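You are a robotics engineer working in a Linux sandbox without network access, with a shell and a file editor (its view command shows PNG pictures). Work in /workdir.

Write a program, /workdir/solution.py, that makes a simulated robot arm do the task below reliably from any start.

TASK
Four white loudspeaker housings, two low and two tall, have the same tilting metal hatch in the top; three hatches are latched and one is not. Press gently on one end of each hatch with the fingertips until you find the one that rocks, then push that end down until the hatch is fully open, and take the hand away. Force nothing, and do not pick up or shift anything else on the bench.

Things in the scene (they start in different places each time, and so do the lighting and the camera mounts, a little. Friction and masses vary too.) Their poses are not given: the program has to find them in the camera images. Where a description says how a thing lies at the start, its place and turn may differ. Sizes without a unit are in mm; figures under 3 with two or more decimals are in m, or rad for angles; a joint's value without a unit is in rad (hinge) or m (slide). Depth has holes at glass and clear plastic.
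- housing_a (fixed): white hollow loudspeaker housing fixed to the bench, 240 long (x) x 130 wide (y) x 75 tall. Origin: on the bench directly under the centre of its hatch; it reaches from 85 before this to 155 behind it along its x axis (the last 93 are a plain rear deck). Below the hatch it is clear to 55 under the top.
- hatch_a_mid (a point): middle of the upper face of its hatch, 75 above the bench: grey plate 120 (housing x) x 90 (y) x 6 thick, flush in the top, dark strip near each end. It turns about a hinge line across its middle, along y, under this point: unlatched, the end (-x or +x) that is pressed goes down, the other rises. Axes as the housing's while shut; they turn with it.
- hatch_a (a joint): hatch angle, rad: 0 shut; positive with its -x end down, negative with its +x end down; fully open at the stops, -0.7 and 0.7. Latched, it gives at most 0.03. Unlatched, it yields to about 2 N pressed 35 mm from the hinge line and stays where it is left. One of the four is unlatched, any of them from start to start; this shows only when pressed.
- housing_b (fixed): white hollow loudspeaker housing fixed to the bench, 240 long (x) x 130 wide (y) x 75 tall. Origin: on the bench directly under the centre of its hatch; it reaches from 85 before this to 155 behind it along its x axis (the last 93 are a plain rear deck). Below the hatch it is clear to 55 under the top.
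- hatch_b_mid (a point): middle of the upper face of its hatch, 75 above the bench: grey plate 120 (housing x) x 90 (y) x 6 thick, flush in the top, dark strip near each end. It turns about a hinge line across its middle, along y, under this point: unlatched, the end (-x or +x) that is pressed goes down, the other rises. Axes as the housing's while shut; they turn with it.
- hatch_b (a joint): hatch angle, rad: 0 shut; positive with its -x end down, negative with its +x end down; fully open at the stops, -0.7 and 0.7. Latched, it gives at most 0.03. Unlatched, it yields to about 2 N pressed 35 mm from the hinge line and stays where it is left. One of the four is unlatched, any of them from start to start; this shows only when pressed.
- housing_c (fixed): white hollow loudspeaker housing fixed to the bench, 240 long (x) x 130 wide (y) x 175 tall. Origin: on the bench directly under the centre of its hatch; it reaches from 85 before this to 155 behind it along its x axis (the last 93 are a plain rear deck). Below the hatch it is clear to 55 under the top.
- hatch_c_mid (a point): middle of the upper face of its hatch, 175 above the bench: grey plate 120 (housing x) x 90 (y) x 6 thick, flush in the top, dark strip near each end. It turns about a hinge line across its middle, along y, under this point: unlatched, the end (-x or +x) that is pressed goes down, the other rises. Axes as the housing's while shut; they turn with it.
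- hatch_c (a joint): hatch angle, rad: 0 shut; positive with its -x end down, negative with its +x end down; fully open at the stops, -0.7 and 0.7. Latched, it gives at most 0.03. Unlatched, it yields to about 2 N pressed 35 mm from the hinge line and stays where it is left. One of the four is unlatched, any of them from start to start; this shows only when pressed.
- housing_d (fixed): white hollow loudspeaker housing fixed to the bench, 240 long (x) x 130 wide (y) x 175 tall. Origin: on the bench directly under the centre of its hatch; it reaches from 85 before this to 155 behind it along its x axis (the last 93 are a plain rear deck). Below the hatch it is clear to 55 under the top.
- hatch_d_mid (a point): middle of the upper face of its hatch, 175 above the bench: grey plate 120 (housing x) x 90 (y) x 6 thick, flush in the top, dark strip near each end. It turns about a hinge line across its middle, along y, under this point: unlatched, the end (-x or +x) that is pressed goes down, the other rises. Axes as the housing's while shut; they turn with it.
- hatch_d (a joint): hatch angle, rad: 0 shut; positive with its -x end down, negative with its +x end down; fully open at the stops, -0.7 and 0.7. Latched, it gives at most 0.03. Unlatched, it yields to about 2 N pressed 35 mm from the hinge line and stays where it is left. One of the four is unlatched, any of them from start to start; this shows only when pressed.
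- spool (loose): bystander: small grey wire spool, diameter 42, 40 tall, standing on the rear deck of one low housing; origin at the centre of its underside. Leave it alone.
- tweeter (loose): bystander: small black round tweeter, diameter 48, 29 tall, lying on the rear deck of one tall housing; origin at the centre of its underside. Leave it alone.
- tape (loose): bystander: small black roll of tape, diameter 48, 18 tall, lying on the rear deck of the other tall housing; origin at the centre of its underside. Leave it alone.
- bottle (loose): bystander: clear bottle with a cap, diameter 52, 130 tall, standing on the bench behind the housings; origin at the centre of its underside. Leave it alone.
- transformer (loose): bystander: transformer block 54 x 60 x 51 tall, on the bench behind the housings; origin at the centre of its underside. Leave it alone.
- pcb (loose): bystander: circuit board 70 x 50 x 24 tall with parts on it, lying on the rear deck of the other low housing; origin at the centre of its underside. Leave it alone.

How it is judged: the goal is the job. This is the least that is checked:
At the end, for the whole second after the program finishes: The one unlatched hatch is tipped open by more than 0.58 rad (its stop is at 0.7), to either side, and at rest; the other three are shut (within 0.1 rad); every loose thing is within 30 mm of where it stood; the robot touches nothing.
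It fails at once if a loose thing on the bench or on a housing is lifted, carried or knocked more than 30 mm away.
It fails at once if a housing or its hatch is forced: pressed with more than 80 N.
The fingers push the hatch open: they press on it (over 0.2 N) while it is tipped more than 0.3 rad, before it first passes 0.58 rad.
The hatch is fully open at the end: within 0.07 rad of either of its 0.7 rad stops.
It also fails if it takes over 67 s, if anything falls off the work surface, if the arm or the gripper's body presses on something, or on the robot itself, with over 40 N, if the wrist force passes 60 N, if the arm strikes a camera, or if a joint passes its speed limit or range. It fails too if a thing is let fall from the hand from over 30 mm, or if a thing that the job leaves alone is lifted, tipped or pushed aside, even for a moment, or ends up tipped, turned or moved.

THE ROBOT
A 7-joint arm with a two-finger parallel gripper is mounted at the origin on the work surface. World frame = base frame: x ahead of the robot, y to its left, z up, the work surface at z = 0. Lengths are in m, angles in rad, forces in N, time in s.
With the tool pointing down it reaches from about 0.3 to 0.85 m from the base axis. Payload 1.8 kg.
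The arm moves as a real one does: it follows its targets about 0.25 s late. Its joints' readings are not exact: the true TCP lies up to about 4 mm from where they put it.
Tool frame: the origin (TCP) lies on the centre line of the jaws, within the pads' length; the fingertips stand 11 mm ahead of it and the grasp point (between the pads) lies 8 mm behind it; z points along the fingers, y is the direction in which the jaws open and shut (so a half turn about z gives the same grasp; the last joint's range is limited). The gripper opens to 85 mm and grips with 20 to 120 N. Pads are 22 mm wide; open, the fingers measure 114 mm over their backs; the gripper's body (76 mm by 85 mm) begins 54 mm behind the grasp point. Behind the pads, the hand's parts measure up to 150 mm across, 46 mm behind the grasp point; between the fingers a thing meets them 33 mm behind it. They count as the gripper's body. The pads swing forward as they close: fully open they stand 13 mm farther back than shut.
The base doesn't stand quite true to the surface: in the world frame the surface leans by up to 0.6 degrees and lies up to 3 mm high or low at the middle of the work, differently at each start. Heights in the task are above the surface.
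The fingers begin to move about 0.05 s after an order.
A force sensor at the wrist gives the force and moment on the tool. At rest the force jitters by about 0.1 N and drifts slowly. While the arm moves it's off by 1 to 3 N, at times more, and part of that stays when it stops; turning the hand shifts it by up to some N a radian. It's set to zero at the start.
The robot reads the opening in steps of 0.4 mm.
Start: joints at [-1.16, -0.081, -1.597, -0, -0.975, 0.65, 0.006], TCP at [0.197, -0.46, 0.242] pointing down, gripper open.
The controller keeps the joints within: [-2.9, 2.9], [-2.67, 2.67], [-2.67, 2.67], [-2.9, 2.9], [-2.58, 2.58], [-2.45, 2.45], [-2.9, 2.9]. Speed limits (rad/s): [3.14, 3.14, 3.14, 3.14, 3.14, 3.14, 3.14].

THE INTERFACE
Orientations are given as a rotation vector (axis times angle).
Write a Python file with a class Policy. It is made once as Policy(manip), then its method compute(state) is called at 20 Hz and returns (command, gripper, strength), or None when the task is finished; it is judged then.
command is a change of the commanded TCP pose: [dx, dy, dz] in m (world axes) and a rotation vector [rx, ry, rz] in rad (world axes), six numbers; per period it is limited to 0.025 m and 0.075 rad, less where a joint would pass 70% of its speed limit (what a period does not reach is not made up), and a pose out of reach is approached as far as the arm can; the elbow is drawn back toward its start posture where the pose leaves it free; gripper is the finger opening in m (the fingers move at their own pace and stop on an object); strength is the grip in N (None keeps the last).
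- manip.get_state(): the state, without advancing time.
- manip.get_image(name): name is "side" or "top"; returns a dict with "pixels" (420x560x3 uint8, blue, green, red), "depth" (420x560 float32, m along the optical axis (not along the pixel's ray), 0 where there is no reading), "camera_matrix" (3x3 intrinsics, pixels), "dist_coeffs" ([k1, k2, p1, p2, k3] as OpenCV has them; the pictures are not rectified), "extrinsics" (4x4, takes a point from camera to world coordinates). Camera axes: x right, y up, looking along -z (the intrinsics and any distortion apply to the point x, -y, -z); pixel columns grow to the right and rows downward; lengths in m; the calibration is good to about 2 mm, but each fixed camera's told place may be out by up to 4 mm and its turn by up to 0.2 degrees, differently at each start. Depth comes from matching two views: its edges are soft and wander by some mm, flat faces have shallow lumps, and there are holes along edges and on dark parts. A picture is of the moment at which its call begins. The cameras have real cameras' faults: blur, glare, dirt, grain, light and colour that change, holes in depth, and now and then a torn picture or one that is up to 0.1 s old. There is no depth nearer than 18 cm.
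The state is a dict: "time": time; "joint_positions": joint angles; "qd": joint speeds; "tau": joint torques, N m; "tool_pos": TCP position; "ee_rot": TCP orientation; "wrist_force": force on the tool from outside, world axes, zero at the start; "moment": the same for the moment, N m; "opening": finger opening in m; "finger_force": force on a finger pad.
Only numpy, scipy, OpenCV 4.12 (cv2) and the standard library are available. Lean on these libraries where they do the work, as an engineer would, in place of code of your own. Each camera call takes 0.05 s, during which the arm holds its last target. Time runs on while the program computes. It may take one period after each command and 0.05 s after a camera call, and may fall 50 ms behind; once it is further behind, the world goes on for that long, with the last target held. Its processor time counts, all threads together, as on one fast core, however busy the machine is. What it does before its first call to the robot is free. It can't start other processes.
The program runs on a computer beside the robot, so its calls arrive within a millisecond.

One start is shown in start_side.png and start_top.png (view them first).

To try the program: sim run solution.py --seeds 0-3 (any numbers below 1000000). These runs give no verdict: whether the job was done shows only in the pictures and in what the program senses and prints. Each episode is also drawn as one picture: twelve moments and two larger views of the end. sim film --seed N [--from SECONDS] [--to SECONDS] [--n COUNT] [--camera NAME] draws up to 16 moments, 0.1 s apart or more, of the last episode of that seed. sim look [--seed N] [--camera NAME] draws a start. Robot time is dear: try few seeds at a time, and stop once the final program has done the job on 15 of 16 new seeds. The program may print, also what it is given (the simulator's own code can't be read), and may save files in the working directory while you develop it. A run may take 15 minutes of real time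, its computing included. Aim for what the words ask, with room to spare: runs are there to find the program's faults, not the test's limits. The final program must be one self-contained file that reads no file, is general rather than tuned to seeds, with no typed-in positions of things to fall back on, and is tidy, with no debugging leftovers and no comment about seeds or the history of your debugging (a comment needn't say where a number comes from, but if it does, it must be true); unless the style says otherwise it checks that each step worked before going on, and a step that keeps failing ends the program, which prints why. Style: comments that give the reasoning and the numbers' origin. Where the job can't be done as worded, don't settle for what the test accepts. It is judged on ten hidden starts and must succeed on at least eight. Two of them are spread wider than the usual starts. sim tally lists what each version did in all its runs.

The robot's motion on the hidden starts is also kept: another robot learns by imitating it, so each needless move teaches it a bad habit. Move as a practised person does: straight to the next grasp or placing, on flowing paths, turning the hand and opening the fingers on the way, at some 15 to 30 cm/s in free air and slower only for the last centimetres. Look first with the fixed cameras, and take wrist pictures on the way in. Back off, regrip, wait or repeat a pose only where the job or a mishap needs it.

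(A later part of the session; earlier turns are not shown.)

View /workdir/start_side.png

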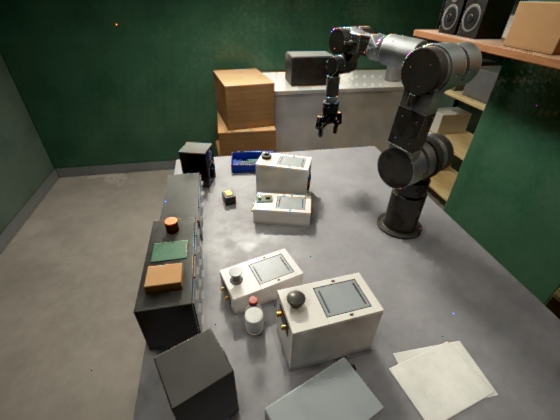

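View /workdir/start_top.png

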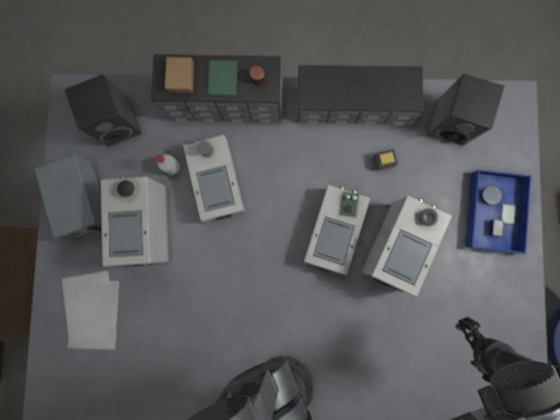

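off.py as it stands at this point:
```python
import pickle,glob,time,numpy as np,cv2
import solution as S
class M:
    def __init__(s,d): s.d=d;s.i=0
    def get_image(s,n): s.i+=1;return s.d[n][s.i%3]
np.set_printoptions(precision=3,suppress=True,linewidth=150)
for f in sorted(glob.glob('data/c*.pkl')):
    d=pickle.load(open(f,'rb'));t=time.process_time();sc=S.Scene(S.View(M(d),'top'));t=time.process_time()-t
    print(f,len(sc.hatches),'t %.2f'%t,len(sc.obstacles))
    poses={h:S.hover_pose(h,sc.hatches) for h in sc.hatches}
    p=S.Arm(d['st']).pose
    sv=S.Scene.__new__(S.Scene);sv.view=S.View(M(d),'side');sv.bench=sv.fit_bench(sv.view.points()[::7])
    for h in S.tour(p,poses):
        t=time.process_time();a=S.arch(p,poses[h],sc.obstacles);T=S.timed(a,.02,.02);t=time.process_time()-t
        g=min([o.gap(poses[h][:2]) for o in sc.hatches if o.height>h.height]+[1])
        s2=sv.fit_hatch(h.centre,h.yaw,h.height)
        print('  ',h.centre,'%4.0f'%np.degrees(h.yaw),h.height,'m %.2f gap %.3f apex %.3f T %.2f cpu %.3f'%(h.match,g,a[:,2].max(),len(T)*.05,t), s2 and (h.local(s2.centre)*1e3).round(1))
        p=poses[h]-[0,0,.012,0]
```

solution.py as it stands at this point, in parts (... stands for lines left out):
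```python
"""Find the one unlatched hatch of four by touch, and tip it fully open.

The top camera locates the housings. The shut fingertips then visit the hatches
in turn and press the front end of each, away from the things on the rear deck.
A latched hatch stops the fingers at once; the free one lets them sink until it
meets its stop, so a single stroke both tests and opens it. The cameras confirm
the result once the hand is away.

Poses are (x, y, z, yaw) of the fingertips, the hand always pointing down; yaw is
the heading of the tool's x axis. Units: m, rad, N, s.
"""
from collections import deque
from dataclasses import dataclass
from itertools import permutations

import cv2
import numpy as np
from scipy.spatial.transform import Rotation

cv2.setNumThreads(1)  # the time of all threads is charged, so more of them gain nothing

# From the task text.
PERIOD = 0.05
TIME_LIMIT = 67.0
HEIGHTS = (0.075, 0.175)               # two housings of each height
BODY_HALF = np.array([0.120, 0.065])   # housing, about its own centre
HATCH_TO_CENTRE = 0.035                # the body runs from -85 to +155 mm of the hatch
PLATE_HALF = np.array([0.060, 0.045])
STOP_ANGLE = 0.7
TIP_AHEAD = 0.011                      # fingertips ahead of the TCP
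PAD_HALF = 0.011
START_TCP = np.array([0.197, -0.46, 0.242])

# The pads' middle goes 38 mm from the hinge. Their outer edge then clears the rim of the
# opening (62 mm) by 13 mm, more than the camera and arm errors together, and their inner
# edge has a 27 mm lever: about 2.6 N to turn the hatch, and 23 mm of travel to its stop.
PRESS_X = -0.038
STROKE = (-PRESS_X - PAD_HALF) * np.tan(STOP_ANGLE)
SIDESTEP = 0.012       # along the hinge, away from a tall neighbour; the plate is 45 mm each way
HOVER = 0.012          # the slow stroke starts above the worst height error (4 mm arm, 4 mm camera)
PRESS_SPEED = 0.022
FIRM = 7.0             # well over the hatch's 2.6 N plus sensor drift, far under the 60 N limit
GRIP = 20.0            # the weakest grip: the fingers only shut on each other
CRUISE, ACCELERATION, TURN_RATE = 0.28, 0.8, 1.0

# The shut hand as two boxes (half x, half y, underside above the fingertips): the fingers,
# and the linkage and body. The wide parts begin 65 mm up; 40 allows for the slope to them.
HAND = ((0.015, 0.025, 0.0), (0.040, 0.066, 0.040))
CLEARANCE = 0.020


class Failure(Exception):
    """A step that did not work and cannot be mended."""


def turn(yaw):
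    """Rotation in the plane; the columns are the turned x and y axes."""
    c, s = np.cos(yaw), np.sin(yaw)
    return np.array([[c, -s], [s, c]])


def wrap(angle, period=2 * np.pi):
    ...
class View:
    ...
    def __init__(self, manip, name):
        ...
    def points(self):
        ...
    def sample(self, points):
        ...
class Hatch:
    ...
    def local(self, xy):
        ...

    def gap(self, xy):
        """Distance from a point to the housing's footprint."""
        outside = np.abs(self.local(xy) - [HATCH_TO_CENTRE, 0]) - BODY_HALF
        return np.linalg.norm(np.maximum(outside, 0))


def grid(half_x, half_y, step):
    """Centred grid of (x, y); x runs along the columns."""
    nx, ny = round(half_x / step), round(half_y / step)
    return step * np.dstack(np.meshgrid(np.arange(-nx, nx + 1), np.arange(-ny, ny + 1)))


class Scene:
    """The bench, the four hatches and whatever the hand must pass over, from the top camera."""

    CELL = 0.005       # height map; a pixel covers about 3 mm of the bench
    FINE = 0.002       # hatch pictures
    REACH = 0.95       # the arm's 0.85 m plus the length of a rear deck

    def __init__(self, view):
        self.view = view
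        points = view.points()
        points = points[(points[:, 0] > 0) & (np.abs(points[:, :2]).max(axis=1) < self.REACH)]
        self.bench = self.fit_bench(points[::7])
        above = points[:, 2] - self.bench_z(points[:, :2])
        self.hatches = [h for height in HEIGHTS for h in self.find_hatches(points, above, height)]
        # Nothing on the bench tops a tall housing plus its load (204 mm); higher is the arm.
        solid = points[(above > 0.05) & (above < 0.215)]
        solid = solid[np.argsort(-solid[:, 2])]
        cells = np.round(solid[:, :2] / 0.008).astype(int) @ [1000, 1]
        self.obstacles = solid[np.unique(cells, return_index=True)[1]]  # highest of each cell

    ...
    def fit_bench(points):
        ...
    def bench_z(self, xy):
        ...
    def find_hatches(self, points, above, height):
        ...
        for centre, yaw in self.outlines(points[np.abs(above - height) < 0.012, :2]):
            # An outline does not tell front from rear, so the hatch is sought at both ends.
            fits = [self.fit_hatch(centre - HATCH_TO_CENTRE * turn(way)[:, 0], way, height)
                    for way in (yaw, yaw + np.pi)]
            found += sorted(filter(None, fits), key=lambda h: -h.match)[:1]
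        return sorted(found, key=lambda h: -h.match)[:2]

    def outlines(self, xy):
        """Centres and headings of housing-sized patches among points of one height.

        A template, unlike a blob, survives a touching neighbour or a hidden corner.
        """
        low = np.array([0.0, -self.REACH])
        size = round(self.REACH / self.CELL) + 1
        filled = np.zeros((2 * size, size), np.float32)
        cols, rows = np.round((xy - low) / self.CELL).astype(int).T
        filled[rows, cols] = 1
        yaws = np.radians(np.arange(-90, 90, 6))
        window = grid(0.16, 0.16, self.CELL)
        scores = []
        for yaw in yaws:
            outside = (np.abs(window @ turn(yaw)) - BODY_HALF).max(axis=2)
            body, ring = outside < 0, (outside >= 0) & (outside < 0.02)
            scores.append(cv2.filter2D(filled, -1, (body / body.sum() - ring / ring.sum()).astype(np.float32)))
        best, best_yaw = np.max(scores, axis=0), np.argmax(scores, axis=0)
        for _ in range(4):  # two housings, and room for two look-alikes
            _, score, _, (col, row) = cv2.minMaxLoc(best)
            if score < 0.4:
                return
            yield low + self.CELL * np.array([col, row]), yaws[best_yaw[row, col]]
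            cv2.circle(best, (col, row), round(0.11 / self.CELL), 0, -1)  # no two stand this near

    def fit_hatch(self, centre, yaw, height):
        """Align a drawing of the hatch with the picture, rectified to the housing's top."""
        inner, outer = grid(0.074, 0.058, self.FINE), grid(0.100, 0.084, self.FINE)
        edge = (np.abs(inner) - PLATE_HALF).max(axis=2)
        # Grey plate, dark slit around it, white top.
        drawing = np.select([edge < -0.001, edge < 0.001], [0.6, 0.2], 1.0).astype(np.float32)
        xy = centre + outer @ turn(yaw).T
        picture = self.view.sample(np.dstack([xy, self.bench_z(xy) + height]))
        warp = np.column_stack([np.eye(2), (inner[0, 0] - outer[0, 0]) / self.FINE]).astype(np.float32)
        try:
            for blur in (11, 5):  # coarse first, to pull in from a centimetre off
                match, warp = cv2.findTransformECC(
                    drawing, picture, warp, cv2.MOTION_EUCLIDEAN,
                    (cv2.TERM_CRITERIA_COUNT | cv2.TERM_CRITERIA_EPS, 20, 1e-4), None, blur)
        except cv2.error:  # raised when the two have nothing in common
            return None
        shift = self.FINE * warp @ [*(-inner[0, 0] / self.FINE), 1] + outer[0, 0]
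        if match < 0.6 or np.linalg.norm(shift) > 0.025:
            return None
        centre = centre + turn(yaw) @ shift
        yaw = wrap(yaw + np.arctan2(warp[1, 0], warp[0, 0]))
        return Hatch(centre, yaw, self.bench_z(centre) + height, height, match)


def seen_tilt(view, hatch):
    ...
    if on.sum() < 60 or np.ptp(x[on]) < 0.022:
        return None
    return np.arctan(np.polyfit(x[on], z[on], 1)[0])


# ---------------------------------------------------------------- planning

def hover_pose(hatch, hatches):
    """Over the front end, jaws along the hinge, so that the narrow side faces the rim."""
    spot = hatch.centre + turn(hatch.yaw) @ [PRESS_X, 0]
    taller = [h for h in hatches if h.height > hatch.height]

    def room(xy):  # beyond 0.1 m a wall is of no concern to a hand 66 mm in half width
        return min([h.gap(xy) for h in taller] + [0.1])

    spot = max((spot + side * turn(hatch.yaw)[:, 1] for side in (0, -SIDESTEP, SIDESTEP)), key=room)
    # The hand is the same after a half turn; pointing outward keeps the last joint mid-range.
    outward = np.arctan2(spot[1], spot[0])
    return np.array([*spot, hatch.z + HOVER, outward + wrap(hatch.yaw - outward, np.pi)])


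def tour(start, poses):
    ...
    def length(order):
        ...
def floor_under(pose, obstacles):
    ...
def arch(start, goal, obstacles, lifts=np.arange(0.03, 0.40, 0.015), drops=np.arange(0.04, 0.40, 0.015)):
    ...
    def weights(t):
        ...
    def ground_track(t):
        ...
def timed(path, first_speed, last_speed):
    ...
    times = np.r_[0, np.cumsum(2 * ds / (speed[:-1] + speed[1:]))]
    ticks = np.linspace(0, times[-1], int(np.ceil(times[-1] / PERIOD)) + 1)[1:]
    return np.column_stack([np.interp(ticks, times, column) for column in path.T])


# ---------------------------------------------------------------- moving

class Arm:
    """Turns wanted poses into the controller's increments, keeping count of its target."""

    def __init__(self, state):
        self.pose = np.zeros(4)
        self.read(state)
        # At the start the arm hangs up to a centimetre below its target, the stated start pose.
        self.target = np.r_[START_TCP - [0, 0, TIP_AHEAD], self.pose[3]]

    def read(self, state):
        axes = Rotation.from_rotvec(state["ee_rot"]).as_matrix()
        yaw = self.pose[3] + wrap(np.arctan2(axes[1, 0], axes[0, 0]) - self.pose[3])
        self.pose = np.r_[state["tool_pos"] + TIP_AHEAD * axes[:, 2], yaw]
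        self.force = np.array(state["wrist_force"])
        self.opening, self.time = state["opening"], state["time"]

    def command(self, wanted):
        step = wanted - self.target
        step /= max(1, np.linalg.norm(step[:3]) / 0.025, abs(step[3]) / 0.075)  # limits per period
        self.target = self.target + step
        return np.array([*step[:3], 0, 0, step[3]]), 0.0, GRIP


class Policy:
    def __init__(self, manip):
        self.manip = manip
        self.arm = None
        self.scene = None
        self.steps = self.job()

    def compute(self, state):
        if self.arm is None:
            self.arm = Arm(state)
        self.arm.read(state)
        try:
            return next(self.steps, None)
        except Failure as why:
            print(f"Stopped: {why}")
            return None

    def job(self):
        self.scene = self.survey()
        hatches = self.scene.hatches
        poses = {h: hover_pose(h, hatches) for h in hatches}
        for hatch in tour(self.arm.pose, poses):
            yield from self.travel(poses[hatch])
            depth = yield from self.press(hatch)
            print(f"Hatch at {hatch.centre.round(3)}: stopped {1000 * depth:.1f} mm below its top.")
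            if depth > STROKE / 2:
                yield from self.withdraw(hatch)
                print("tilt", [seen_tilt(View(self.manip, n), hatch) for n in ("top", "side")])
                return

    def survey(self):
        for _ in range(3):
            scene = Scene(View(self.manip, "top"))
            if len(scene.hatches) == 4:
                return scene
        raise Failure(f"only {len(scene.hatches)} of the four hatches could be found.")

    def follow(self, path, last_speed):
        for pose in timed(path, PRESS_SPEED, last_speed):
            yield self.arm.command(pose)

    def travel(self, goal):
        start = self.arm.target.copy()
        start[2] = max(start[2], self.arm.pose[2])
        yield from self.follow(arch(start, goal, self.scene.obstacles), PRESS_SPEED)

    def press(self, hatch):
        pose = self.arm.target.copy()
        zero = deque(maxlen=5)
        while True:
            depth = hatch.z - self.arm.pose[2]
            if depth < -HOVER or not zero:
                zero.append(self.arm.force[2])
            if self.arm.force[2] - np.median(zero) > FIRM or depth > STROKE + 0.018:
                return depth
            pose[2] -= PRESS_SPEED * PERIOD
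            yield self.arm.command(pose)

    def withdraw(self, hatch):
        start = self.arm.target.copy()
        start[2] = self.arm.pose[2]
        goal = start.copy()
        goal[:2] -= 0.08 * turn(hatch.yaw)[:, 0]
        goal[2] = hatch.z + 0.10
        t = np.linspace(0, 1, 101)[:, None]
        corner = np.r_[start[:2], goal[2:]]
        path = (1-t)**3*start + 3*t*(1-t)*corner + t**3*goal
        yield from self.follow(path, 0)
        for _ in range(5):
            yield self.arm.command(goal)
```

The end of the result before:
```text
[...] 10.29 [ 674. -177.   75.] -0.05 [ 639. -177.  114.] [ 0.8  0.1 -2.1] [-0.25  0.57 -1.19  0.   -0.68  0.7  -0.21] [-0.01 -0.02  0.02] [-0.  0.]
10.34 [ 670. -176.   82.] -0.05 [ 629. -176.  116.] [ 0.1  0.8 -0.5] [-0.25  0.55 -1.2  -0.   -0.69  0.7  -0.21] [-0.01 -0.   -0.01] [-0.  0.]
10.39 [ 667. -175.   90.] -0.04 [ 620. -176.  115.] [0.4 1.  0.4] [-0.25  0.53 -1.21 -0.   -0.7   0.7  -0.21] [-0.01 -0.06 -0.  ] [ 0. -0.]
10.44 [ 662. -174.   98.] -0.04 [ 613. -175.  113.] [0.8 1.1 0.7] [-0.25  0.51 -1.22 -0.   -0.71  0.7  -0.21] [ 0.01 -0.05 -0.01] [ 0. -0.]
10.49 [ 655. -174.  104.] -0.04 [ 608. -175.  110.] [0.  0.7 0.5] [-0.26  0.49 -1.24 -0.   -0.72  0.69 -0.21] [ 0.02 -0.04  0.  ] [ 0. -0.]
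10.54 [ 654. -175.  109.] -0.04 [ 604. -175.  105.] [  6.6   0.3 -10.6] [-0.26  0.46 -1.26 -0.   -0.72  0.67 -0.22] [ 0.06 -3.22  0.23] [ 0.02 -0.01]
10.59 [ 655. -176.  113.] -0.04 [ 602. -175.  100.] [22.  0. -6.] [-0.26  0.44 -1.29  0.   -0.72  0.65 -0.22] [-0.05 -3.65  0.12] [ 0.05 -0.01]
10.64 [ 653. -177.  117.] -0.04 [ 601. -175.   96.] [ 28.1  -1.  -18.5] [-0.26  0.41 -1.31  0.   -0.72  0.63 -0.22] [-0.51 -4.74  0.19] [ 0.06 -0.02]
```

```bash
cd /workdir; cat > z.py <<'E'
import pickle,numpy as np,cv2
import solution as S
d=pickle.load(open('data/c04.pkl','rb'))
o=[]
for n in('top','side'):
    im=d[n][0];K=im['camera_matrix'];T=im['extrinsics'];z=im['depth']
    c=(np.array([.643,-.177,.09])-T[:3,3])@T[:3,:3];u=int(K[0,2]-K[0,0]*c[0]/c[2]);v=int(K[1,2]+K[1,1]*c[1]/c[2])
    vv,uu=np.mgrid[:420,:560]
    P=np.stack([(uu-K[0,2])/K[0,0]*z,-(vv-K[1,2])/K[1,1]*z,-z],-1)@T[:3,:3].T+T[:3,3]
    col=cv2.applyColorMap(np.clip((P[...,2]+.02)/.22*255,0,255).astype('u1'),cv2.COLORMAP_TURBO);col[z==0]=0
    px=np.mean([i['pixels'] for i in d[n]],0).astype('u1')
    o.append(np.hstack([cv2.resize(a[v-55:v+55,u-55:u+55],None,fx=6,fy=6,interpolation=cv2.INTER_CUBIC) for a in(px,col)]))
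cv2.imwrite('z.png',np.vstack(o))
E
python3 z.py
```

View /workdir/z.png

View /workdir/pics/film_22_2.png

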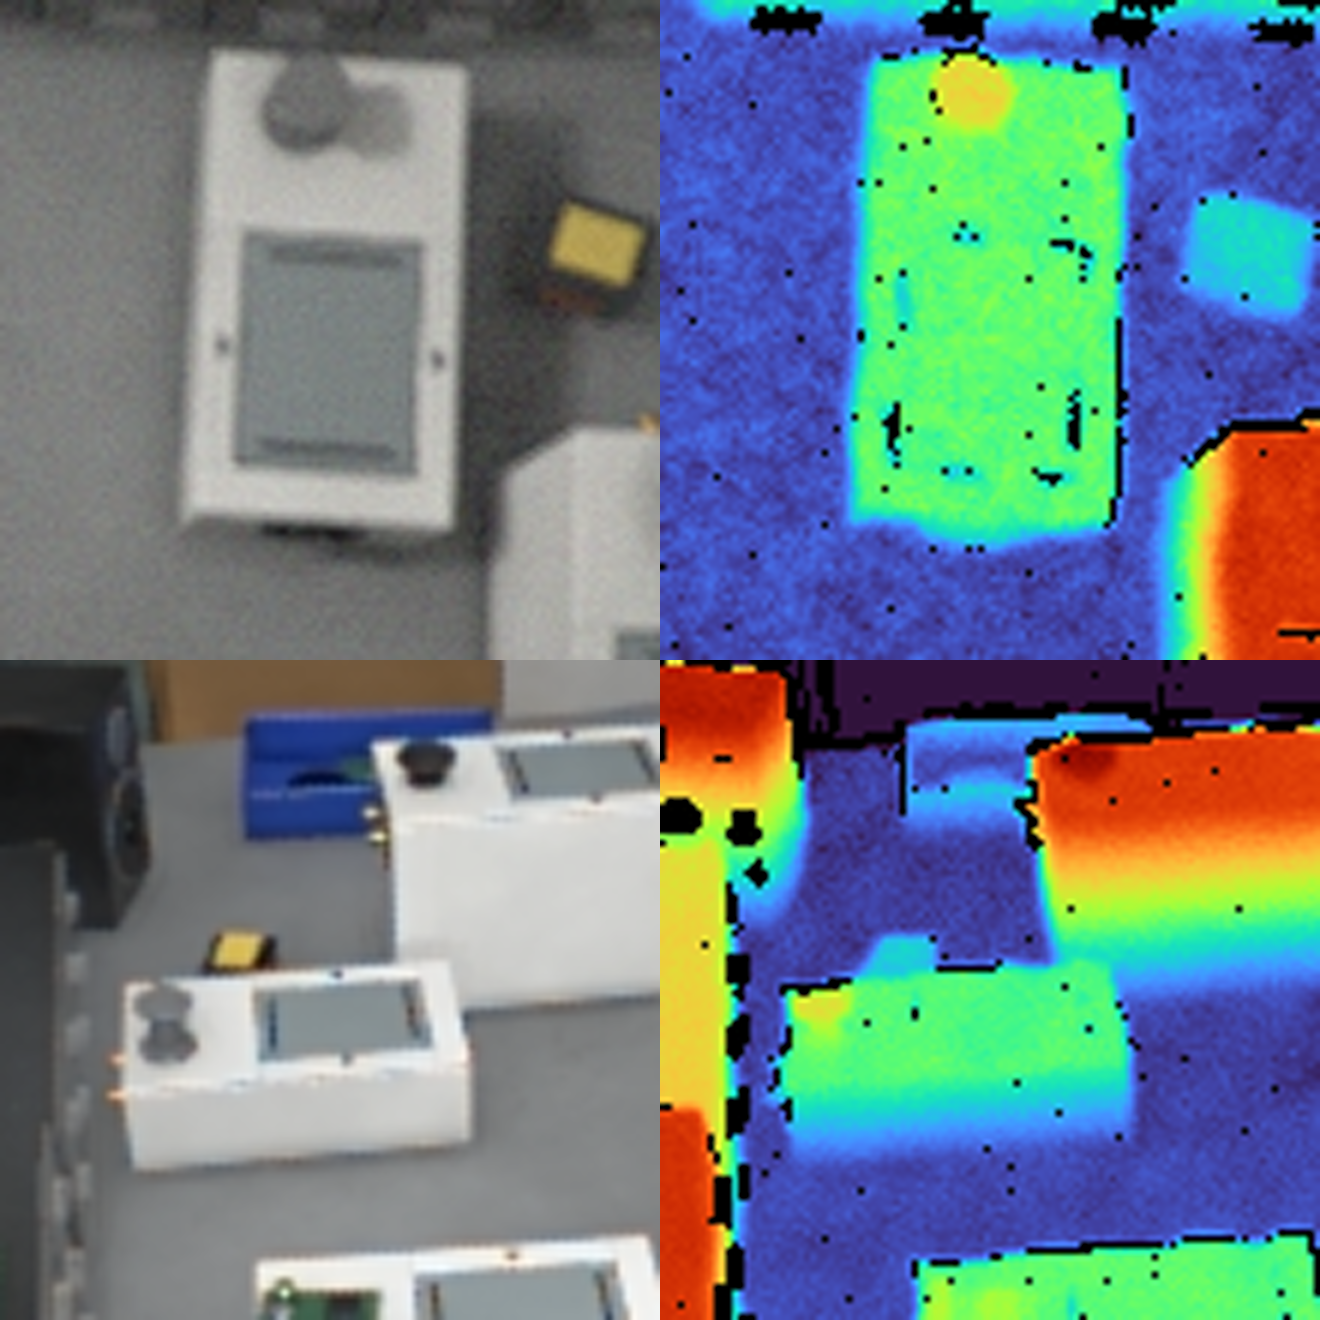

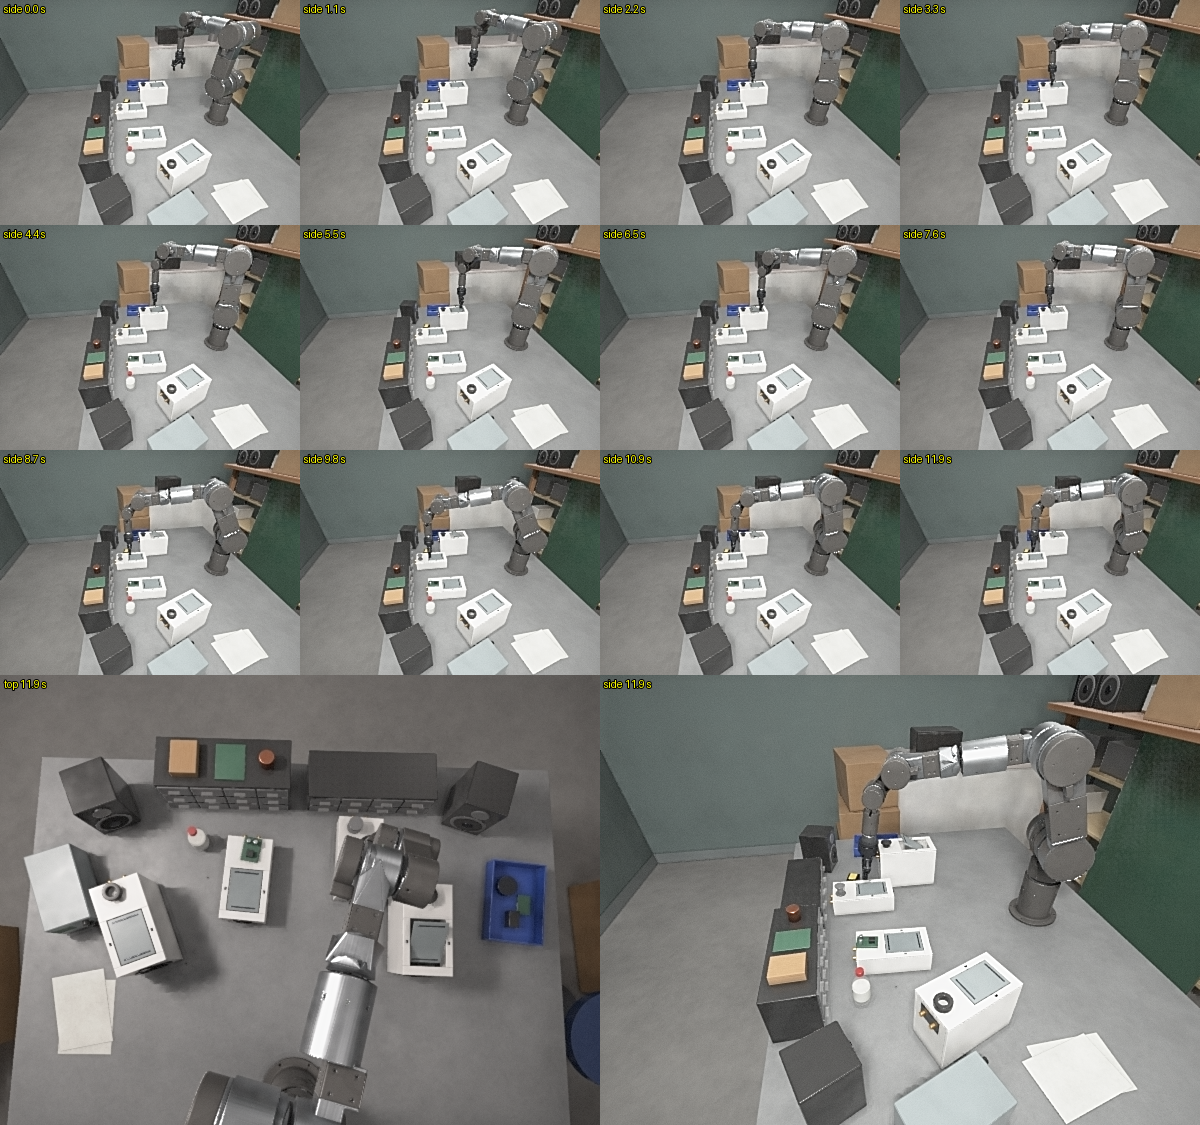

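```bash
cd /workdir; cat > sweep_tail.txt <<'E'

def job(self):
    self.scene = self.survey()
    hatches = self.scene.hatches
    poses = {h: hover_pose(h, hatches) for h in hatches}
    h = tour(self.arm.pose, poses)[1]
    def P(x,y,z): return np.r_[h.centre+turn(h.yaw)@[x,y], h.z+z, poses[h][3]]
    def line(g,v,guard=False):
        s=self.arm.target.copy(); n=int(np.linalg.norm((g-s)[:3])/v/.05)+1; f0=self.arm.force.copy()
        for i in range(1,n+6):
            if guard and np.linalg.norm(self.arm.force-f0)>4.5:
                return (h.local(self.arm.pose[:2])*1e3).round(), round((self.arm.pose[2]-h.z)*1e3), (self.arm.force-f0).round(1)
            yield self.arm.command(s+(g-s)*min(1,i/n))
    yield from self.travel(P(-.038,0,.10))
    for z in (.10,.08,.06,.04,.02):
        yield from line(P(-.038,0,z),.08)
        r=yield from line(P(.038,0,z),.025,True)
        print(z,r)
        yield from line(P(-.038,0,z),.08)
Policy.job = job
E
cat solution.py sweep_tail.txt > sweep.py; sim run sweep.py --seeds 2; (cat solution.py both_tail.txt; echo "ORDER=(-1,)") > front.py; sim run front.py --seeds 4-7
```

```text
seed 2: ran (15.57 s, 0.32 s of it while the program computed)
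  peaks (forces smoothed over 0.04 s; joint_speed as a share of its limit): {'wrist_N': 10.63, 'joint_speed': 0.18}
  printed:
    0.1 None
    0.08 (array([-28.,  -1.]), 79, array([-6.2, -1.8,  1.9]))
    0.06 (array([-29.,  -2.]), 60, array([-3.9, -1.7,  2.3]))
    0.04 (array([-30.,  -1.]), 39, array([-4.9, -1.2,  3.1]))
    0.02 (array([-32.,  -1.]), 20, array([-3.2,  0.2,  3.3]))
seed 2 drawn, picture: /workdir/pics/film_23_2.png
1 run
seed 4: ran (15.41 s, 0.21 s of it while the program computed)
  peaks (forces smoothed over 0.04 s; joint_speed as a share of its limit): {'wrist_N': 24.81, 'joint_speed': 0.28}
  printed:
    [ 0.53 -0.42] 0.175 -x: free touch -3.5 end 12.8 Fmed 3.3
    [ 0.47 -0.05] 0.075 -x: HELD touch -4.2 end -4.1 Fmed 8.7
    [0.46 0.14] 0.175 -x: free touch -4.2 end 12.8 Fmed 3.5
    [0.41 0.35] 0.075 -x: HELD touch -43.0 end -1.4 Fmed 3.7
seed 5: ran (16.76 s, 0.21 s of it while the program computed)
  peaks (forces smoothed over 0.04 s; joint_speed as a share of its limit): {'wrist_N': 4.07, 'joint_speed': 0.34}
  printed:
    [ 0.48 -0.29] 0.075 -x: free touch -0.0 end 12.7 Fmed 2.9
    [ 0.44 -0.1 ] 0.175 -x: free touch -0.1 end 12.6 Fmed 3.7
    [0.44 0.15] 0.075 -x: free touch -0.0 end 12.7 Fmed 2.9
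    [0.37 0.44] 0.175 -x: free touch 0.7 end 12.7 Fmed 3.3
seed 6: ran (16.77 s, 0.23 s of it while the program computed)
  peaks (forces smoothed over 0.04 s; joint_speed as a share of its limit): {'wrist_N': 3.75, 'joint_speed': 0.21}
  printed:
    [ 0.4  -0.33] 0.175 -x: free touch 6.0 end 12.8 Fmed 3.7
    [ 0.58 -0.1 ] 0.075 -x: free touch 5.9 end 12.9 Fmed 3.1
    [0.53 0.17] 0.075 -x: free touch 4.9 end 12.9 Fmed 3.2
    [0.38 0.3 ] 0.175 -x: free touch 4.0 end 12.9 Fmed 2.9
seed 7: ran (16.72 s, 0.23 s of it while the program computed)
  peaks (forces smoothed over 0.04 s; joint_speed as a share of its limit): {'wrist_N': 15.03, 'joint_speed': 0.3}
  printed:
    [ 0.53 -0.42] 0.175 -x: HELD touch 3.7 end 3.8 Fmed 5.9
    [ 0.5  -0.13] 0.075 -x: free touch 2.8 end 12.8 Fmed 3.5
    [0.56 0.05] 0.075 -x: free touch 2.9 end 12.8 Fmed 3.3
    [0.4  0.43] 0.175 -x: free touch 2.7 end 12.8 Fmed 2.6
seed 4 drawn, picture: /workdir/pics/film_27_4.png
seed 5 drawn, picture: /workdir/pics/film_27_5.png
seed 6 drawn, picture: /workdir/pics/film_27_6.png
seed 7 drawn, picture: /workdir/pics/film_27_7.png
4 run
```

```bash
cd /workdir; cat > sweep_tail2.txt <<'E'

def job(self):
    self.scene = self.survey()
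    hatches = self.scene.hatches
    poses = {h: hover_pose(h, hatches) for h in hatches}
    def P(x,y,z): return np.r_[h.centre+turn(h.yaw)@[x,y], h.z+z, poses[h][3]]
    def line(g,v,guard=False):
        s=self.arm.target.copy(); n=int(np.linalg.norm((g-s)[:3])/v/.05)+1; f0=self.arm.force.copy()
        for i in range(1,n+6):
            if guard and np.linalg.norm(self.arm.force-f0)>4:
                return (h.local(self.arm.pose[:2])*1e3).round(), round((self.arm.pose[2]-h.z)*1e3), (self.arm.force-f0).round(1)
            yield self.arm.command(s+(g-s)*min(1,i/n))
    for h in tour(self.arm.pose, poses):
        if h.height>.1: continue
        yield from self.travel(P(-.05,0,.15))
        for x,y in ((-.05,0),(.05,0),(0,.06),(0,-.06),(0,0)):
            yield from line(P(x,y,.125),.15)
            if x or y:
                r=yield from line(P(x,y,.075),.06,True)
                if r: print('  down',r)
                else: r=yield from line(P(0,0,.075),.03,True)
            else: r=yield from line(P(0,0,.06),.025,True)
            print(h.centre.round(2),(x,y),r)
            if x or y: yield from line(P(x,y,.085),.15)
            yield from line(P(x,y,.125),.15)
Policy.job = job
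E
cat solution.py sweep_tail2.txt > sweep.py; sim run sweep.py --seeds 4
```

```text
seed 4: ran (49.8 s, 0.1 s of it while the program computed)
  peaks (forces smoothed over 0.04 s; joint_speed as a share of its limit): {'wrist_N': 14.62, 'joint_speed': 0.3}
  printed:
    [ 0.47 -0.05] (-0.05, 0) (array([-22.,   0.]), 75, array([-4.3, -1.2,  3.5]))
    [ 0.47 -0.05] (0.05, 0) (array([20.,  1.]), 76, array([ 4.2,  1. , -3. ]))
    [ 0.47 -0.05] (0, 0.06) (array([-0., 21.]), 75, array([-0.1,  4.4,  0.8]))
    [ 0.47 -0.05] (0, -0.06) (array([  0., -25.]), 75, array([-0.6, -7.4, -0. ]))
    [ 0.47 -0.05] (0, 0) (array([-0.,  0.]), 89, array([0.1, 0.1, 7.3]))
    [0.41 0.35] (-0.05, 0) None
    [0.41 0.35] (0.05, 0) None
    [0.41 0.35] (0, 0.06) (array([ 1., 42.]), 76, array([ 3. ,  2.8, -1.1]))
    [0.41 0.35] (0, -0.06) None
    [0.41 0.35] (0, 0) None
seed 4 drawn, picture: /workdir/pics/film_28_4.png
1 run
```

```bash
cd /workdir; python3 - <<'E'
s=open('solution.py').read()
def rep(a,b):
    global s
    assert s.count(a)==1,a
    s=s.replace(a,b)
def between(a,b,new):
    global s
    i=s.index(a);j=s.index(b,i) if b else len(s)
    s=s[:i]+new+s[j:]
between('"""Find the one','from collections','''"""Find the hatch that rocks among four, by touch, and tip it fully open.

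The fixed cameras locate the housings. The shut fingertips then visit the hatches
in turn and press the front end of each, away from the things on the rear deck.
A latched hatch stops the fingers at once; a free one lets them sink until it
meets its stop, so a single stroke both tests and opens it. The search ends at the
first hatch that rocks, and the cameras confirm its angle once the hand is away.

Poses are (x, y, z, yaw) of the fingertips, the hand always pointing down; yaw is
the heading of the tool's x axis. Units: m, rad, N, s.
"""
''')
rep("TIME_LIMIT = 67.0\n","")
between("# The pads' middle","class Failure",'''# The pads' middle goes 41 mm from the hinge. Their outer edge then clears the rim of the
# opening (62 mm) by 10 mm, for the camera and arm errors, and their inner edge has a 30 mm
# lever: some 3 N turn the hatch, and 25 mm of travel bring it to its stop. If nothing rocks,
# the pads may have been on the rim, so a second round presses nearer the hinge.
PRESS_DISTANCES = (0.041, 0.033)
SIDESTEP = 0.012       # along the hinge, away from a tall neighbour; the plate is 45 mm each way
HOVER = 0.008          # the slow stroke starts above the height error (4 mm arm, 4 mm camera)
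PRESS_SPEED = 0.015    # the arm answers late, so this speed sets the peak force on a stop
TOUCH = 1.5            # over the sensor's jitter, under what turns a hatch
FIRM = 6.0             # about twice what turns a hatch
HARD = 10.0            # ends a stroke even if the fingers still creep
BUMP = 15.0            # in free air; about twice the sensor's offset when moving and turned
ROCKED = 0.006         # travel under load; a latched hatch gives 1 mm (0.03 rad at 30 mm)
SEEN_OPEN = 0.5        # soft depth makes a hatch on its 0.7 rad stop read as low as 0.55
GRIP = 20.0            # the weakest grip: the fingers only shut on each other

CRUISE, ACCELERATION, TURN_RATE = 0.28, 0.8, 1.0

# The shut hand as two boxes (half x, half y, underside above the fingertips): the fingers,
# and the linkage and body. The wide parts begin 65 mm up; 40 allows for the slope to them.
HAND = ((0.015, 0.025, 0.0), (0.040, 0.066, 0.040))
CLEARANCE = 0.020

# A latched low hatch can have a post near its middle that the cameras do not show. Measured
# by touch, it is about 20 mm thick and ends 170 mm above the bench. So the hand moves only
# vertically until its tips are 150 mm up, and it treats each hatch's middle as such a post.
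POST_TOP, SHAFT_TOP = 0.170, 0.150


''')
rep('''def turn(yaw):''','''class Bump(Exception):
    """The hand met something on a move through what looked like free air."""


def turn(yaw):''')
rep('''    """The bench, the four hatches and whatever the hand must pass over, from the top camera."""
''','''    """The bench, the four hatches and whatever the hand must pass over."""
''')
between("    def __init__(self, view):","    def outlines",'''    def __init__(self, top, side):
        points = self.in_reach(top.points())
        self.bench = self.fit_bench(points)
        above = points[:, 2] - level(self.bench, points[:, :2])
        self.hatches = [h for height in HEIGHTS for h in self.find_hatches(top, points, above, height)]
        self.average_with(side)
        # Nothing on the bench tops a tall housing plus its load (204 mm); higher is the arm.
        solid = points[(above > 0.05) & (above < 0.215)]
        solid = solid[np.argsort(-solid[:, 2])]
        cells = np.round(solid[:, :2] / 0.008).astype(int) @ [1000, 1]
        highest = solid[np.unique(cells, return_index=True)[1]]
        posts = [[*h.centre, level(self.bench, h.centre) + POST_TOP] for h in self.hatches]
        self.obstacles = np.vstack([highest, *posts])

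    def in_reach(self, points):
        return points[(points[:, 0] > 0) & (np.abs(points[:, :2]).max(axis=1) < self.REACH)]

    @staticmethod
    def fit_bench(points):
        """Plane z = ax + by + c. The band narrows from the stated lean to the depth noise."""
        points = points[::7]
        terms = np.column_stack([points[:, :2], np.ones(len(points))])
        plane = np.zeros(3)
        for band in (0.025, 0.008, 0.005):
            near = np.abs(points[:, 2] - terms @ plane) < band
            plane = np.linalg.lstsq(terms[near], points[near, 2], rcond=None)[0]
        return plane

    def find_hatches(self, view, points, above, height):
        """The two best hatches at one height: outlines from depth, proved by the picture."""
        found = []
        for centre, yaw in self.outlines(points[np.abs(above - height) < 0.012, :2]):
            # An outline does not tell front from rear, so the hatch is sought at both ends.
            fits = [self.fit_hatch(view, self.bench, centre - HATCH_TO_CENTRE * turn(way)[:, 0], way, height)
                    for way in (yaw, yaw + np.pi)]
            found += sorted(filter(None, fits), key=lambda h: -h.match)[:1]
        return sorted(found, key=lambda h: -h.match)[:2]

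    def average_with(self, side):
        """Meet the side camera halfway, since the two mounts err independently.

        Tall housings hide some hatches from it, so all get the shift of those it sees well.
        """
        bench = self.fit_bench(self.in_reach(side.points()))
        fits = [(h, self.fit_hatch(side, bench, h.centre, h.yaw, h.height)) for h in self.hatches]
        shifts = [fit.centre - h.centre for h, fit in fits if fit and fit.match > 0.8]
        shifts = [s for s in shifts if np.linalg.norm(s) < 0.015]  # more is no mount error
        if shifts:
            for hatch in self.hatches:
                hatch.centre = hatch.centre + np.median(shifts, axis=0) / 2

''')
rep("def fit_hatch(self, centre,","def fit_hatch(self, view, bench, centre,")
rep("self.view.sample(np.dstack([xy, self.bench_z(xy) + height]))","view.sample(np.dstack([xy, level(bench, xy) + height]))")
rep("self.bench_z(centre) + height","level(bench, centre) + height")
rep('''def grid(half_x''','''def level(plane, xy):
    return xy @ plane[:2] + plane[2]


def grid(half_x''')
rep("def hover_pose(hatch, hatches):","def hover_pose(hatch, hatches, distance):")
rep("[PRESS_X, 0]","[-distance, 0]")
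between("def arch(","def timed",'''def bezier_weights(count):
    t = np.linspace(0, 1, count)
    return np.column_stack([(1 - t) ** 3, 3 * (1 - t) ** 2 * t, 3 * (1 - t) * t ** 2, t ** 3])


def at_height(pose, z):
    return np.array([pose[0], pose[1], z, pose[3]])


def shaft(pose, top):
    """Straight up from a pose to just short of a height; empty if it is there already."""
    return np.array([at_height(pose, z) for z in np.arange(pose[2], top - 0.001, 0.002)]).reshape(-1, 4)


def arch(start, goal, obstacles):
    """The shortest cubic Bezier curve that leaves and lands vertically and clears the obstacles."""
    weights = bezier_weights(41)
    controls = np.array([start, start, goal, goal])
    track = weights @ controls
    floor = np.array([floor_under(pose, obstacles) for pose in track])
    for end in (start, goal):  # straight above its ends the hand is meant to be close
        floor[np.linalg.norm(track[:, :2] - end[:2], axis=1) < 0.012] = 0
    handles = np.arange(0.04, 0.30, 0.015)
    options = np.array([[start[2], start[2] + lift, goal[2] + drop, goal[2]]
                        for lift in handles for drop in handles])
    z = options @ weights.T
    length = np.hypot(np.linalg.norm(np.diff(track[:, :2], axis=0), axis=1), np.diff(z)).sum(axis=1)
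    intrusion = np.maximum(floor - z, 0).max(axis=1)
    controls[:, 2] = options[np.argmin(length + 50 * intrusion)]  # 1 mm of room is worth 5 cm of way
    return bezier_weights(201) @ controls


def route(start, goal, scene):
    """Up out of one housing's shaft, over in an arch, and down the next one's."""
    leave, land = (at_height(p, max(p[2], level(scene.bench, p[:2]) + SHAFT_TOP)) for p in (start, goal))
    return np.vstack([shaft(start, leave[2]), arch(leave, land, scene.obstacles), shaft(goal, land[2])[::-1]])


def way_out(start, scene):
    """Up past the tall tops, then curving 80 mm toward the base to uncover the hatch to the cameras."""
    leave = at_height(start, max(start[2], level(scene.bench, start[:2]) + max(HEIGHTS) + 0.010))
    corner = at_height(start, leave[2] + 0.050)  # above the things on the tall decks
    goal = corner - [*(0.08 * start[:2] / np.linalg.norm(start[:2])), 0, 0]
    return np.vstack([shaft(start, leave[2]), bezier_weights(101) @ [leave, corner, corner, goal]])


''')
between("class Arm:",None,'''class Arm:
    """Turns wanted poses into the controller's increments, keeping count of its target."""

    def __init__(self, state):
        self.pose = np.zeros(4)
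        self.read(state)
        # At the start the arm hangs up to a centimetre below its target, the stated start pose.
        self.target = np.r_[START_TCP - [0, 0, TIP_AHEAD], self.pose[3]]
        if np.linalg.norm(self.target - self.pose) > 0.025:
            raise Failure("the arm is not at its stated start pose.")

    def read(self, state):
        axes = Rotation.from_rotvec(state["ee_rot"]).as_matrix()
        yaw = self.pose[3] + wrap(np.arctan2(axes[1, 0], axes[0, 0]) - self.pose[3])
        self.pose = np.r_[state["tool_pos"] + TIP_AHEAD * axes[:, 2], yaw]
        self.force = np.array(state["wrist_force"])
        self.opening = state["opening"]

    def command(self, wanted):
        step = wanted - self.target
        step /= max(1, np.linalg.norm(step[:3]) / 0.025, abs(step[3]) / 0.075)  # limits per period
        self.target = self.target + step
        return np.array([*step[:3], 0, 0, step[3]]), 0.0, GRIP

    def unloaded(self):
        """Where a move starts: the target, raised by what it has run on into a contact."""
        return at_height(self.target, max(self.target[2], self.pose[2] + 0.002))

    def hold(self, pose, periods):
        for _ in range(periods):
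            yield self.command(pose)

    def follow(self, path, last_speed):
        """Run along a path. On a bump, go back to where the hand was just before it."""
        trail = deque(maxlen=5)
        for pose in timed(path, PRESS_SPEED, last_speed):
            trail.append(self.pose)
            gone = np.linalg.norm(self.pose[:3] - path[0, :3]) > 0.015  # the last press has faded
            if gone and np.linalg.norm(self.force) > BUMP:
                yield from self.hold(trail[0], 10)
                raise Bump
            yield self.command(pose)

    def press(self, hatch, distance):
        """Sink onto the hatch until it resists firmly; return whether it rocked on the way."""
        stroke = (distance - PAD_HALF) * np.tan(STOP_ANGLE)
        zero = deque([self.force[2]], maxlen=7)  # the sensor's offset, taken on the way down
        depth = touched = hatch.z - self.pose[2]
        # The stop lies at most 18 mm past the nominal stroke (errors in height and lever).
        while self.target[2] > hatch.z - stroke - 0.018:
            yield self.command(self.target - [0, 0, PRESS_SPEED * PERIOD, 0])
            previous, depth = depth, hatch.z - self.pose[2]
            load = self.force[2] - np.median(zero)
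            if depth < -HOVER and load < TOUCH:
                zero.append(self.force[2])
            if load < TOUCH:
                touched = depth
            stalled = depth - previous < 0.5 * PRESS_SPEED * PERIOD
            if load > HARD or (load > FIRM and stalled):
                break
        # Depth alone also tells, should the hatch turn too lightly to be felt.
        rocked = depth > 0.004 and (depth - touched > ROCKED or depth > 0.6 * stroke)
        print(f"Hatch at {hatch.centre.round(3)} {'rocked' if rocked else 'held'}: "
              f"gave {1000 * (depth - touched):.0f} mm, ending at {load:.0f} N.")
        return rocked


class Policy:
    def __init__(self, manip):
        self.manip = manip
        self.arm = None
        self.scene = None
        self.steps = self.job()

    def compute(self, state):
        try:
            self.arm = self.arm or Arm(state)
            self.arm.read(state)
            return next(self.steps, None)
        except Failure as why:
            print(f"Stopped: {why}")
        except Bump:
            print("Stopped: the hand met something unseen and has backed off.")
        return None

    def job(self):
        self.scene = self.survey()
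        hatch, distance = yield from self.search()
        for retries_left in (2, 1, 0):
            yield from self.withdraw()
            tilt = self.inspect(hatch)
            if tilt is None:
                print("Done by touch; neither camera can see the hatch to confirm it.")
                return
            if tilt > SEEN_OPEN:
                print(f"Done: the hatch is open, seen at {tilt:.2f} rad.")
                return
            if retries_left:
                yield from self.visit(hatch, distance)
        raise Failure(f"the hatch will not stay open; it is seen at {tilt:.2f} rad.")

    def survey(self):
        for _ in range(3):
            scene = Scene(View(self.manip, "top"), View(self.manip, "side"))
            if len(scene.hatches) == 4:
                return scene
        raise Failure(f"only {len(scene.hatches)} of the four hatches could be found.")

    def search(self):
        """Press the hatches in turn; return the first that rocks, and how far out it was pressed."""
        hatches = self.scene.hatches
        for distance in PRESS_DISTANCES:
            for hatch in tour(self.arm.pose, {h: hover_pose(h, hatches, distance) for h in hatches}):
                try:
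                    if (yield from self.visit(hatch, distance)):
                        return hatch, distance
                except Bump:
                    print(f"Met something on the way to the hatch at {hatch.centre.round(3)}; passing it by.")
        yield from self.withdraw()
        raise Failure("no hatch rocked in two rounds.")

    def visit(self, hatch, distance):
        goal = hover_pose(hatch, self.scene.hatches, distance)
        yield from self.arm.follow(route(self.arm.unloaded(), goal, self.scene), PRESS_SPEED)
        if self.arm.opening > 0.005:
            raise Failure("the fingers did not shut.")
        return (yield from self.arm.press(hatch, distance))

    def withdraw(self):
        yield from self.arm.follow(way_out(self.arm.unloaded(), self.scene), 0.0)
        yield from self.arm.hold(self.arm.target, 4)  # the arm arrives about 0.25 s after its target

    def inspect(self, hatch):
        """The hatch's angle from the first camera that can see it, or None."""
        for name in ("top", "side"):
            tilt = seen_tilt(View(self.manip, name), hatch)
            if tilt is not None:
                return tilt
        return None
''')
open('solution.py','w').write(s)
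E
cat > off.py <<'E'
import pickle,glob,time,numpy as np,cv2
import solution as S
class M:
    def __init__(s,d): s.d=d;s.i=0
    def get_image(s,n): s.i+=1;return s.d[n][s.i%3]
np.set_printoptions(precision=3,suppress=True,linewidth=150)
for f in sorted(glob.glob('data/c*.pkl')):
    d=pickle.load(open(f,'rb'));sc=S.Scene(S.View(M(d),'top'),S.View(M(d),'side'))
    poses={h:S.hover_pose(h,sc.hatches,.041) for h in sc.hatches}
    p=S.Arm(d['st']).target;o=[]
    for h in S.tour(p,poses):
        a=S.route(p,poses[h],sc);T=S.timed(a,.015,.015);v=np.linalg.norm(np.diff(T[:,:3],axis=0),axis=1)/.05
        o.append('%d apex %.0f T %.2f vmin %.2f'%(h.height*1e3,a[:,2].max()*1e3,len(T)*.05,v[5:-5].min()))
        p=poses[h]-[0,0,.008,0]
    print(f,' | '.join(o),len(S.timed(S.way_out(p,sc),.015,0)))
E
python3 off.py; cat solution.py tail.txt > dbg.py; sim run dbg.py --seeds 7-8
```

```text
data/c00.pkl 175 apex 246 T 1.70 vmin 0.20 | 175 apex 228 T 1.35 vmin 0.23 | 75 apex 212 T 1.55 vmin 0.11 | 75 apex 208 T 1.85 vmin 0.15 26
data/c01.pkl 175 apex 249 T 1.75 vmin 0.23 | 75 apex 222 T 1.60 vmin 0.19 | 75 apex 217 T 2.10 vmin 0.13 | 175 apex 218 T 2.30 vmin 0.10 19
data/c02.pkl 175 apex 249 T 1.65 vmin 0.18 | 75 apex 223 T 2.05 vmin 0.09 | 175 apex 232 T 1.85 vmin 0.21 | 75 apex 241 T 1.85 vmin 0.22 26
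data/c03.pkl 175 apex 248 T 1.60 vmin 0.23 | 75 apex 220 T 2.25 vmin 0.09 | 175 apex 209 T 1.60 vmin 0.14 | 75 apex 229 T 1.65 vmin 0.23 26
data/c04.pkl 175 apex 245 T 1.50 vmin 0.19 | 75 apex 212 T 1.85 vmin 0.10 | 75 apex 211 T 2.45 vmin 0.09 | 175 apex 216 T 1.95 vmin 0.09 19
data/c05.pkl 175 apex 247 T 1.60 vmin 0.16 | 75 apex 229 T 2.00 vmin 0.09 | 75 apex 186 T 2.25 vmin 0.09 | 175 apex 221 T 1.65 vmin 0.11 19
data/c06.pkl 75 apex 241 T 1.95 vmin 0.09 | 175 apex 204 T 1.55 vmin 0.11 | 75 apex 224 T 1.80 vmin 0.20 | 175 apex 215 T 1.90 vmin 0.09 19
data/c07.pkl 175 apex 248 T 1.70 vmin 0.22 | 75 apex 243 T 2.00 vmin 0.23 | 75 apex 182 T 1.90 vmin 0.10 | 175 apex 215 T 2.30 vmin 0.10 19
data/c08.pkl 175 apex 246 T 1.45 vmin 0.15 | 75 apex 217 T 1.90 vmin 0.10 | 75 apex 225 T 2.55 vmin 0.09 | 175 apex 215 T 1.95 vmin 0.09 19
data/c09.pkl 175 apex 249 T 1.40 vmin 0.22 | 175 apex 225 T 1.40 vmin 0.22 | 75 apex 213 T 1.90 vmin 0.10 | 75 apex 200 T 1.95 vmin 0.14 26
data/c10.pkl 175 apex 247 T 1.40 vmin 0.13 | 75 apex 232 T 2.00 vmin 0.16 | 175 apex 218 T 1.65 vmin 0.11 | 75 apex 240 T 2.20 vmin 0.20 26
data/c11.pkl 175 apex 246 T 1.30 vmin 0.16 | 75 apex 223 T 2.00 vmin 0.09 | 75 apex 212 T 2.15 vmin 0.13 | 175 apex 240 T 1.95 vmin 0.22 19
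seed 7: ran (11.37 s, 0.23 s of it while the program computed)
  peaks (forces smoothed over 0.04 s; joint_speed as a share of its limit): {'wrist_N': 14.14, 'joint_speed': 0.32}
  printed:
    Hatch at [ 0.533 -0.417] held: gave 1 mm, ending at 7 N.
    Hatch at [ 0.505 -0.127] rocked: gave 26 mm, ending at 7 N.
    Done: the hatch is open, seen at 0.69 rad.
    data/log_566.pkl
seed 8: ran (7.81 s, 0.26 s of it while the program computed)
  peaks (forces smoothed over 0.04 s; joint_speed as a share of its limit): {'wrist_N': 13.92, 'joint_speed': 0.24}
  printed:
    Hatch at [ 0.411 -0.46 ] rocked: gave 27 mm, ending at 11 N.
    Done: the hatch is open, seen at 0.69 rad.
    data/log_465.pkl
seed 7 drawn, picture: /workdir/pics/film_30_7.png
seed 8 drawn, picture: /workdir/pics/film_30_8.png
2 run
```

```bash
cd /workdir; python3 - <<'E'
s=open('solution.py').read()
def rep(a,b):
    global s
    assert s.count(a)==1,a
    s=s.replace(a,b)
rep('''def arch(start, goal, obstacles):
    """The shortest cubic Bezier curve that leaves and lands vertically and clears the obstacles."""
''','''def arch(start, goal, obstacles, least_lift, least_drop):
    """The shortest cubic Bezier curve that leaves and lands vertically and clears the obstacles.

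    Lift and drop are the lengths of its two vertical handles.
    """
''')
rep('''    handles = np.arange(0.04, 0.30, 0.015)
''','')
rep('''for lift in handles for drop in handles])''','''for lift in np.arange(least_lift, 0.30, 0.015)
                        for drop in np.arange(least_drop, 0.30, 0.015)])''')
rep('''    return np.vstack([shaft(start, leave[2]), arch(leave, land, scene.obstacles), shaft(goal, land[2])[::-1]])
''','''    up, down = shaft(start, leave[2]), shaft(goal, land[2])[::-1]
    # The hand is at speed where it joins a shaft, so the bend there is made wider.
    lift, drop = (0.085 if len(leg) else 0.04 for leg in (up, down))
    return np.vstack([up, arch(leave, land, scene.obstacles, lift, drop), down])
''')
open('solution.py','w').write(s)
E
python3 off.py | cut -c1-160
(cat solution.py; cat <<'E'

_t = tour
def tour(start, poses):
    held = [(.47,-.05),(.41,.35),(.64,-.18)]
    return [h for h in _t(start, poses) if h.height < .1 and min(np.linalg.norm(h.centre-c) for c in held) < .02]
E
) > held.py; sim run held.py --seeds 2; sim run held.py --seeds 4
```

```text
data/c00.pkl 175 apex 246 T 1.70 vmin 0.20 | 175 apex 228 T 1.35 vmin 0.23 | 75 apex 225 T 1.50 vmin 0.21 | 75 apex 219 T 1.85 vmin 0.20 26
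data/c01.pkl 175 apex 249 T 1.75 vmin 0.23 | 75 apex 222 T 1.60 vmin 0.19 | 75 apex 226 T 2.10 vmin 0.19 | 175 apex 227 T 2.25 vmin 0.15 19
data/c02.pkl 175 apex 249 T 1.65 vmin 0.18 | 75 apex 234 T 2.00 vmin 0.19 | 175 apex 232 T 1.85 vmin 0.21 | 75 apex 241 T 1.85 vmin 0.22 26
data/c03.pkl 175 apex 248 T 1.60 vmin 0.23 | 75 apex 230 T 2.20 vmin 0.17 | 175 apex 217 T 1.60 vmin 0.19 | 75 apex 229 T 1.65 vmin 0.23 26
data/c04.pkl 175 apex 245 T 1.50 vmin 0.19 | 75 apex 219 T 1.80 vmin 0.17 | 75 apex 219 T 2.45 vmin 0.16 | 175 apex 226 T 1.90 vmin 0.19 19
data/c05.pkl 175 apex 247 T 1.60 vmin 0.16 | 75 apex 235 T 1.90 vmin 0.17 | 75 apex 220 T 2.15 vmin 0.17 | 175 apex 226 T 1.55 vmin 0.20 19
data/c06.pkl 75 apex 246 T 1.90 vmin 0.17 | 175 apex 210 T 1.50 vmin 0.19 | 75 apex 224 T 1.80 vmin 0.20 | 175 apex 227 T 1.90 vmin 0.17 19
data/c07.pkl 175 apex 248 T 1.70 vmin 0.22 | 75 apex 243 T 2.00 vmin 0.23 | 75 apex 215 T 1.85 vmin 0.20 | 175 apex 224 T 2.30 vmin 0.15 19
data/c08.pkl 175 apex 246 T 1.45 vmin 0.15 | 75 apex 229 T 1.85 vmin 0.18 | 75 apex 232 T 2.50 vmin 0.16 | 175 apex 227 T 1.90 vmin 0.17 19
data/c09.pkl 175 apex 249 T 1.40 vmin 0.22 | 175 apex 225 T 1.40 vmin 0.22 | 75 apex 225 T 1.85 vmin 0.18 | 75 apex 211 T 1.95 vmin 0.19 26
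data/c10.pkl 175 apex 247 T 1.40 vmin 0.13 | 75 apex 232 T 2.00 vmin 0.16 | 175 apex 223 T 1.60 vmin 0.19 | 75 apex 240 T 2.20 vmin 0.20 26
data/c11.pkl 175 apex 246 T 1.30 vmin 0.16 | 75 apex 229 T 1.90 vmin 0.17 | 75 apex 222 T 2.10 vmin 0.18 | 175 apex 240 T 1.95 vmin 0.22 19
seed 2: ran (9.54 s, 0.19 s of it while the program computed)
  peaks (forces smoothed over 0.04 s; joint_speed as a share of its limit): {'wrist_N': 14.97, 'joint_speed': 0.18}
  printed:
    Hatch at [ 0.64  -0.175] held: gave 1 mm, ending at 9 N.
    Hatch at [ 0.64  -0.175] held: gave 10 mm, ending at 6 N.
    Stopped: no hatch rocked in two rounds.
seed 2 drawn, picture: /workdir/pics/film_31_2.png
1 run
seed 4: ran (11.72 s, 0.12 s of it while the program computed)
  peaks (forces smoothed over 0.04 s; joint_speed as a share of its limit): {'wrist_N': 18.3, 'joint_speed': 0.3}
  printed:
    Hatch at [ 0.469 -0.05 ] held: gave 1 mm, ending at 13 N.
    Hatch at [0.415 0.35 ] rocked: gave 29 mm, ending at 10 N.
    Done: the hatch is open, seen at 0.63 rad.
seed 4 drawn, picture: /workdir/pics/film_32_4.png
1 run
```

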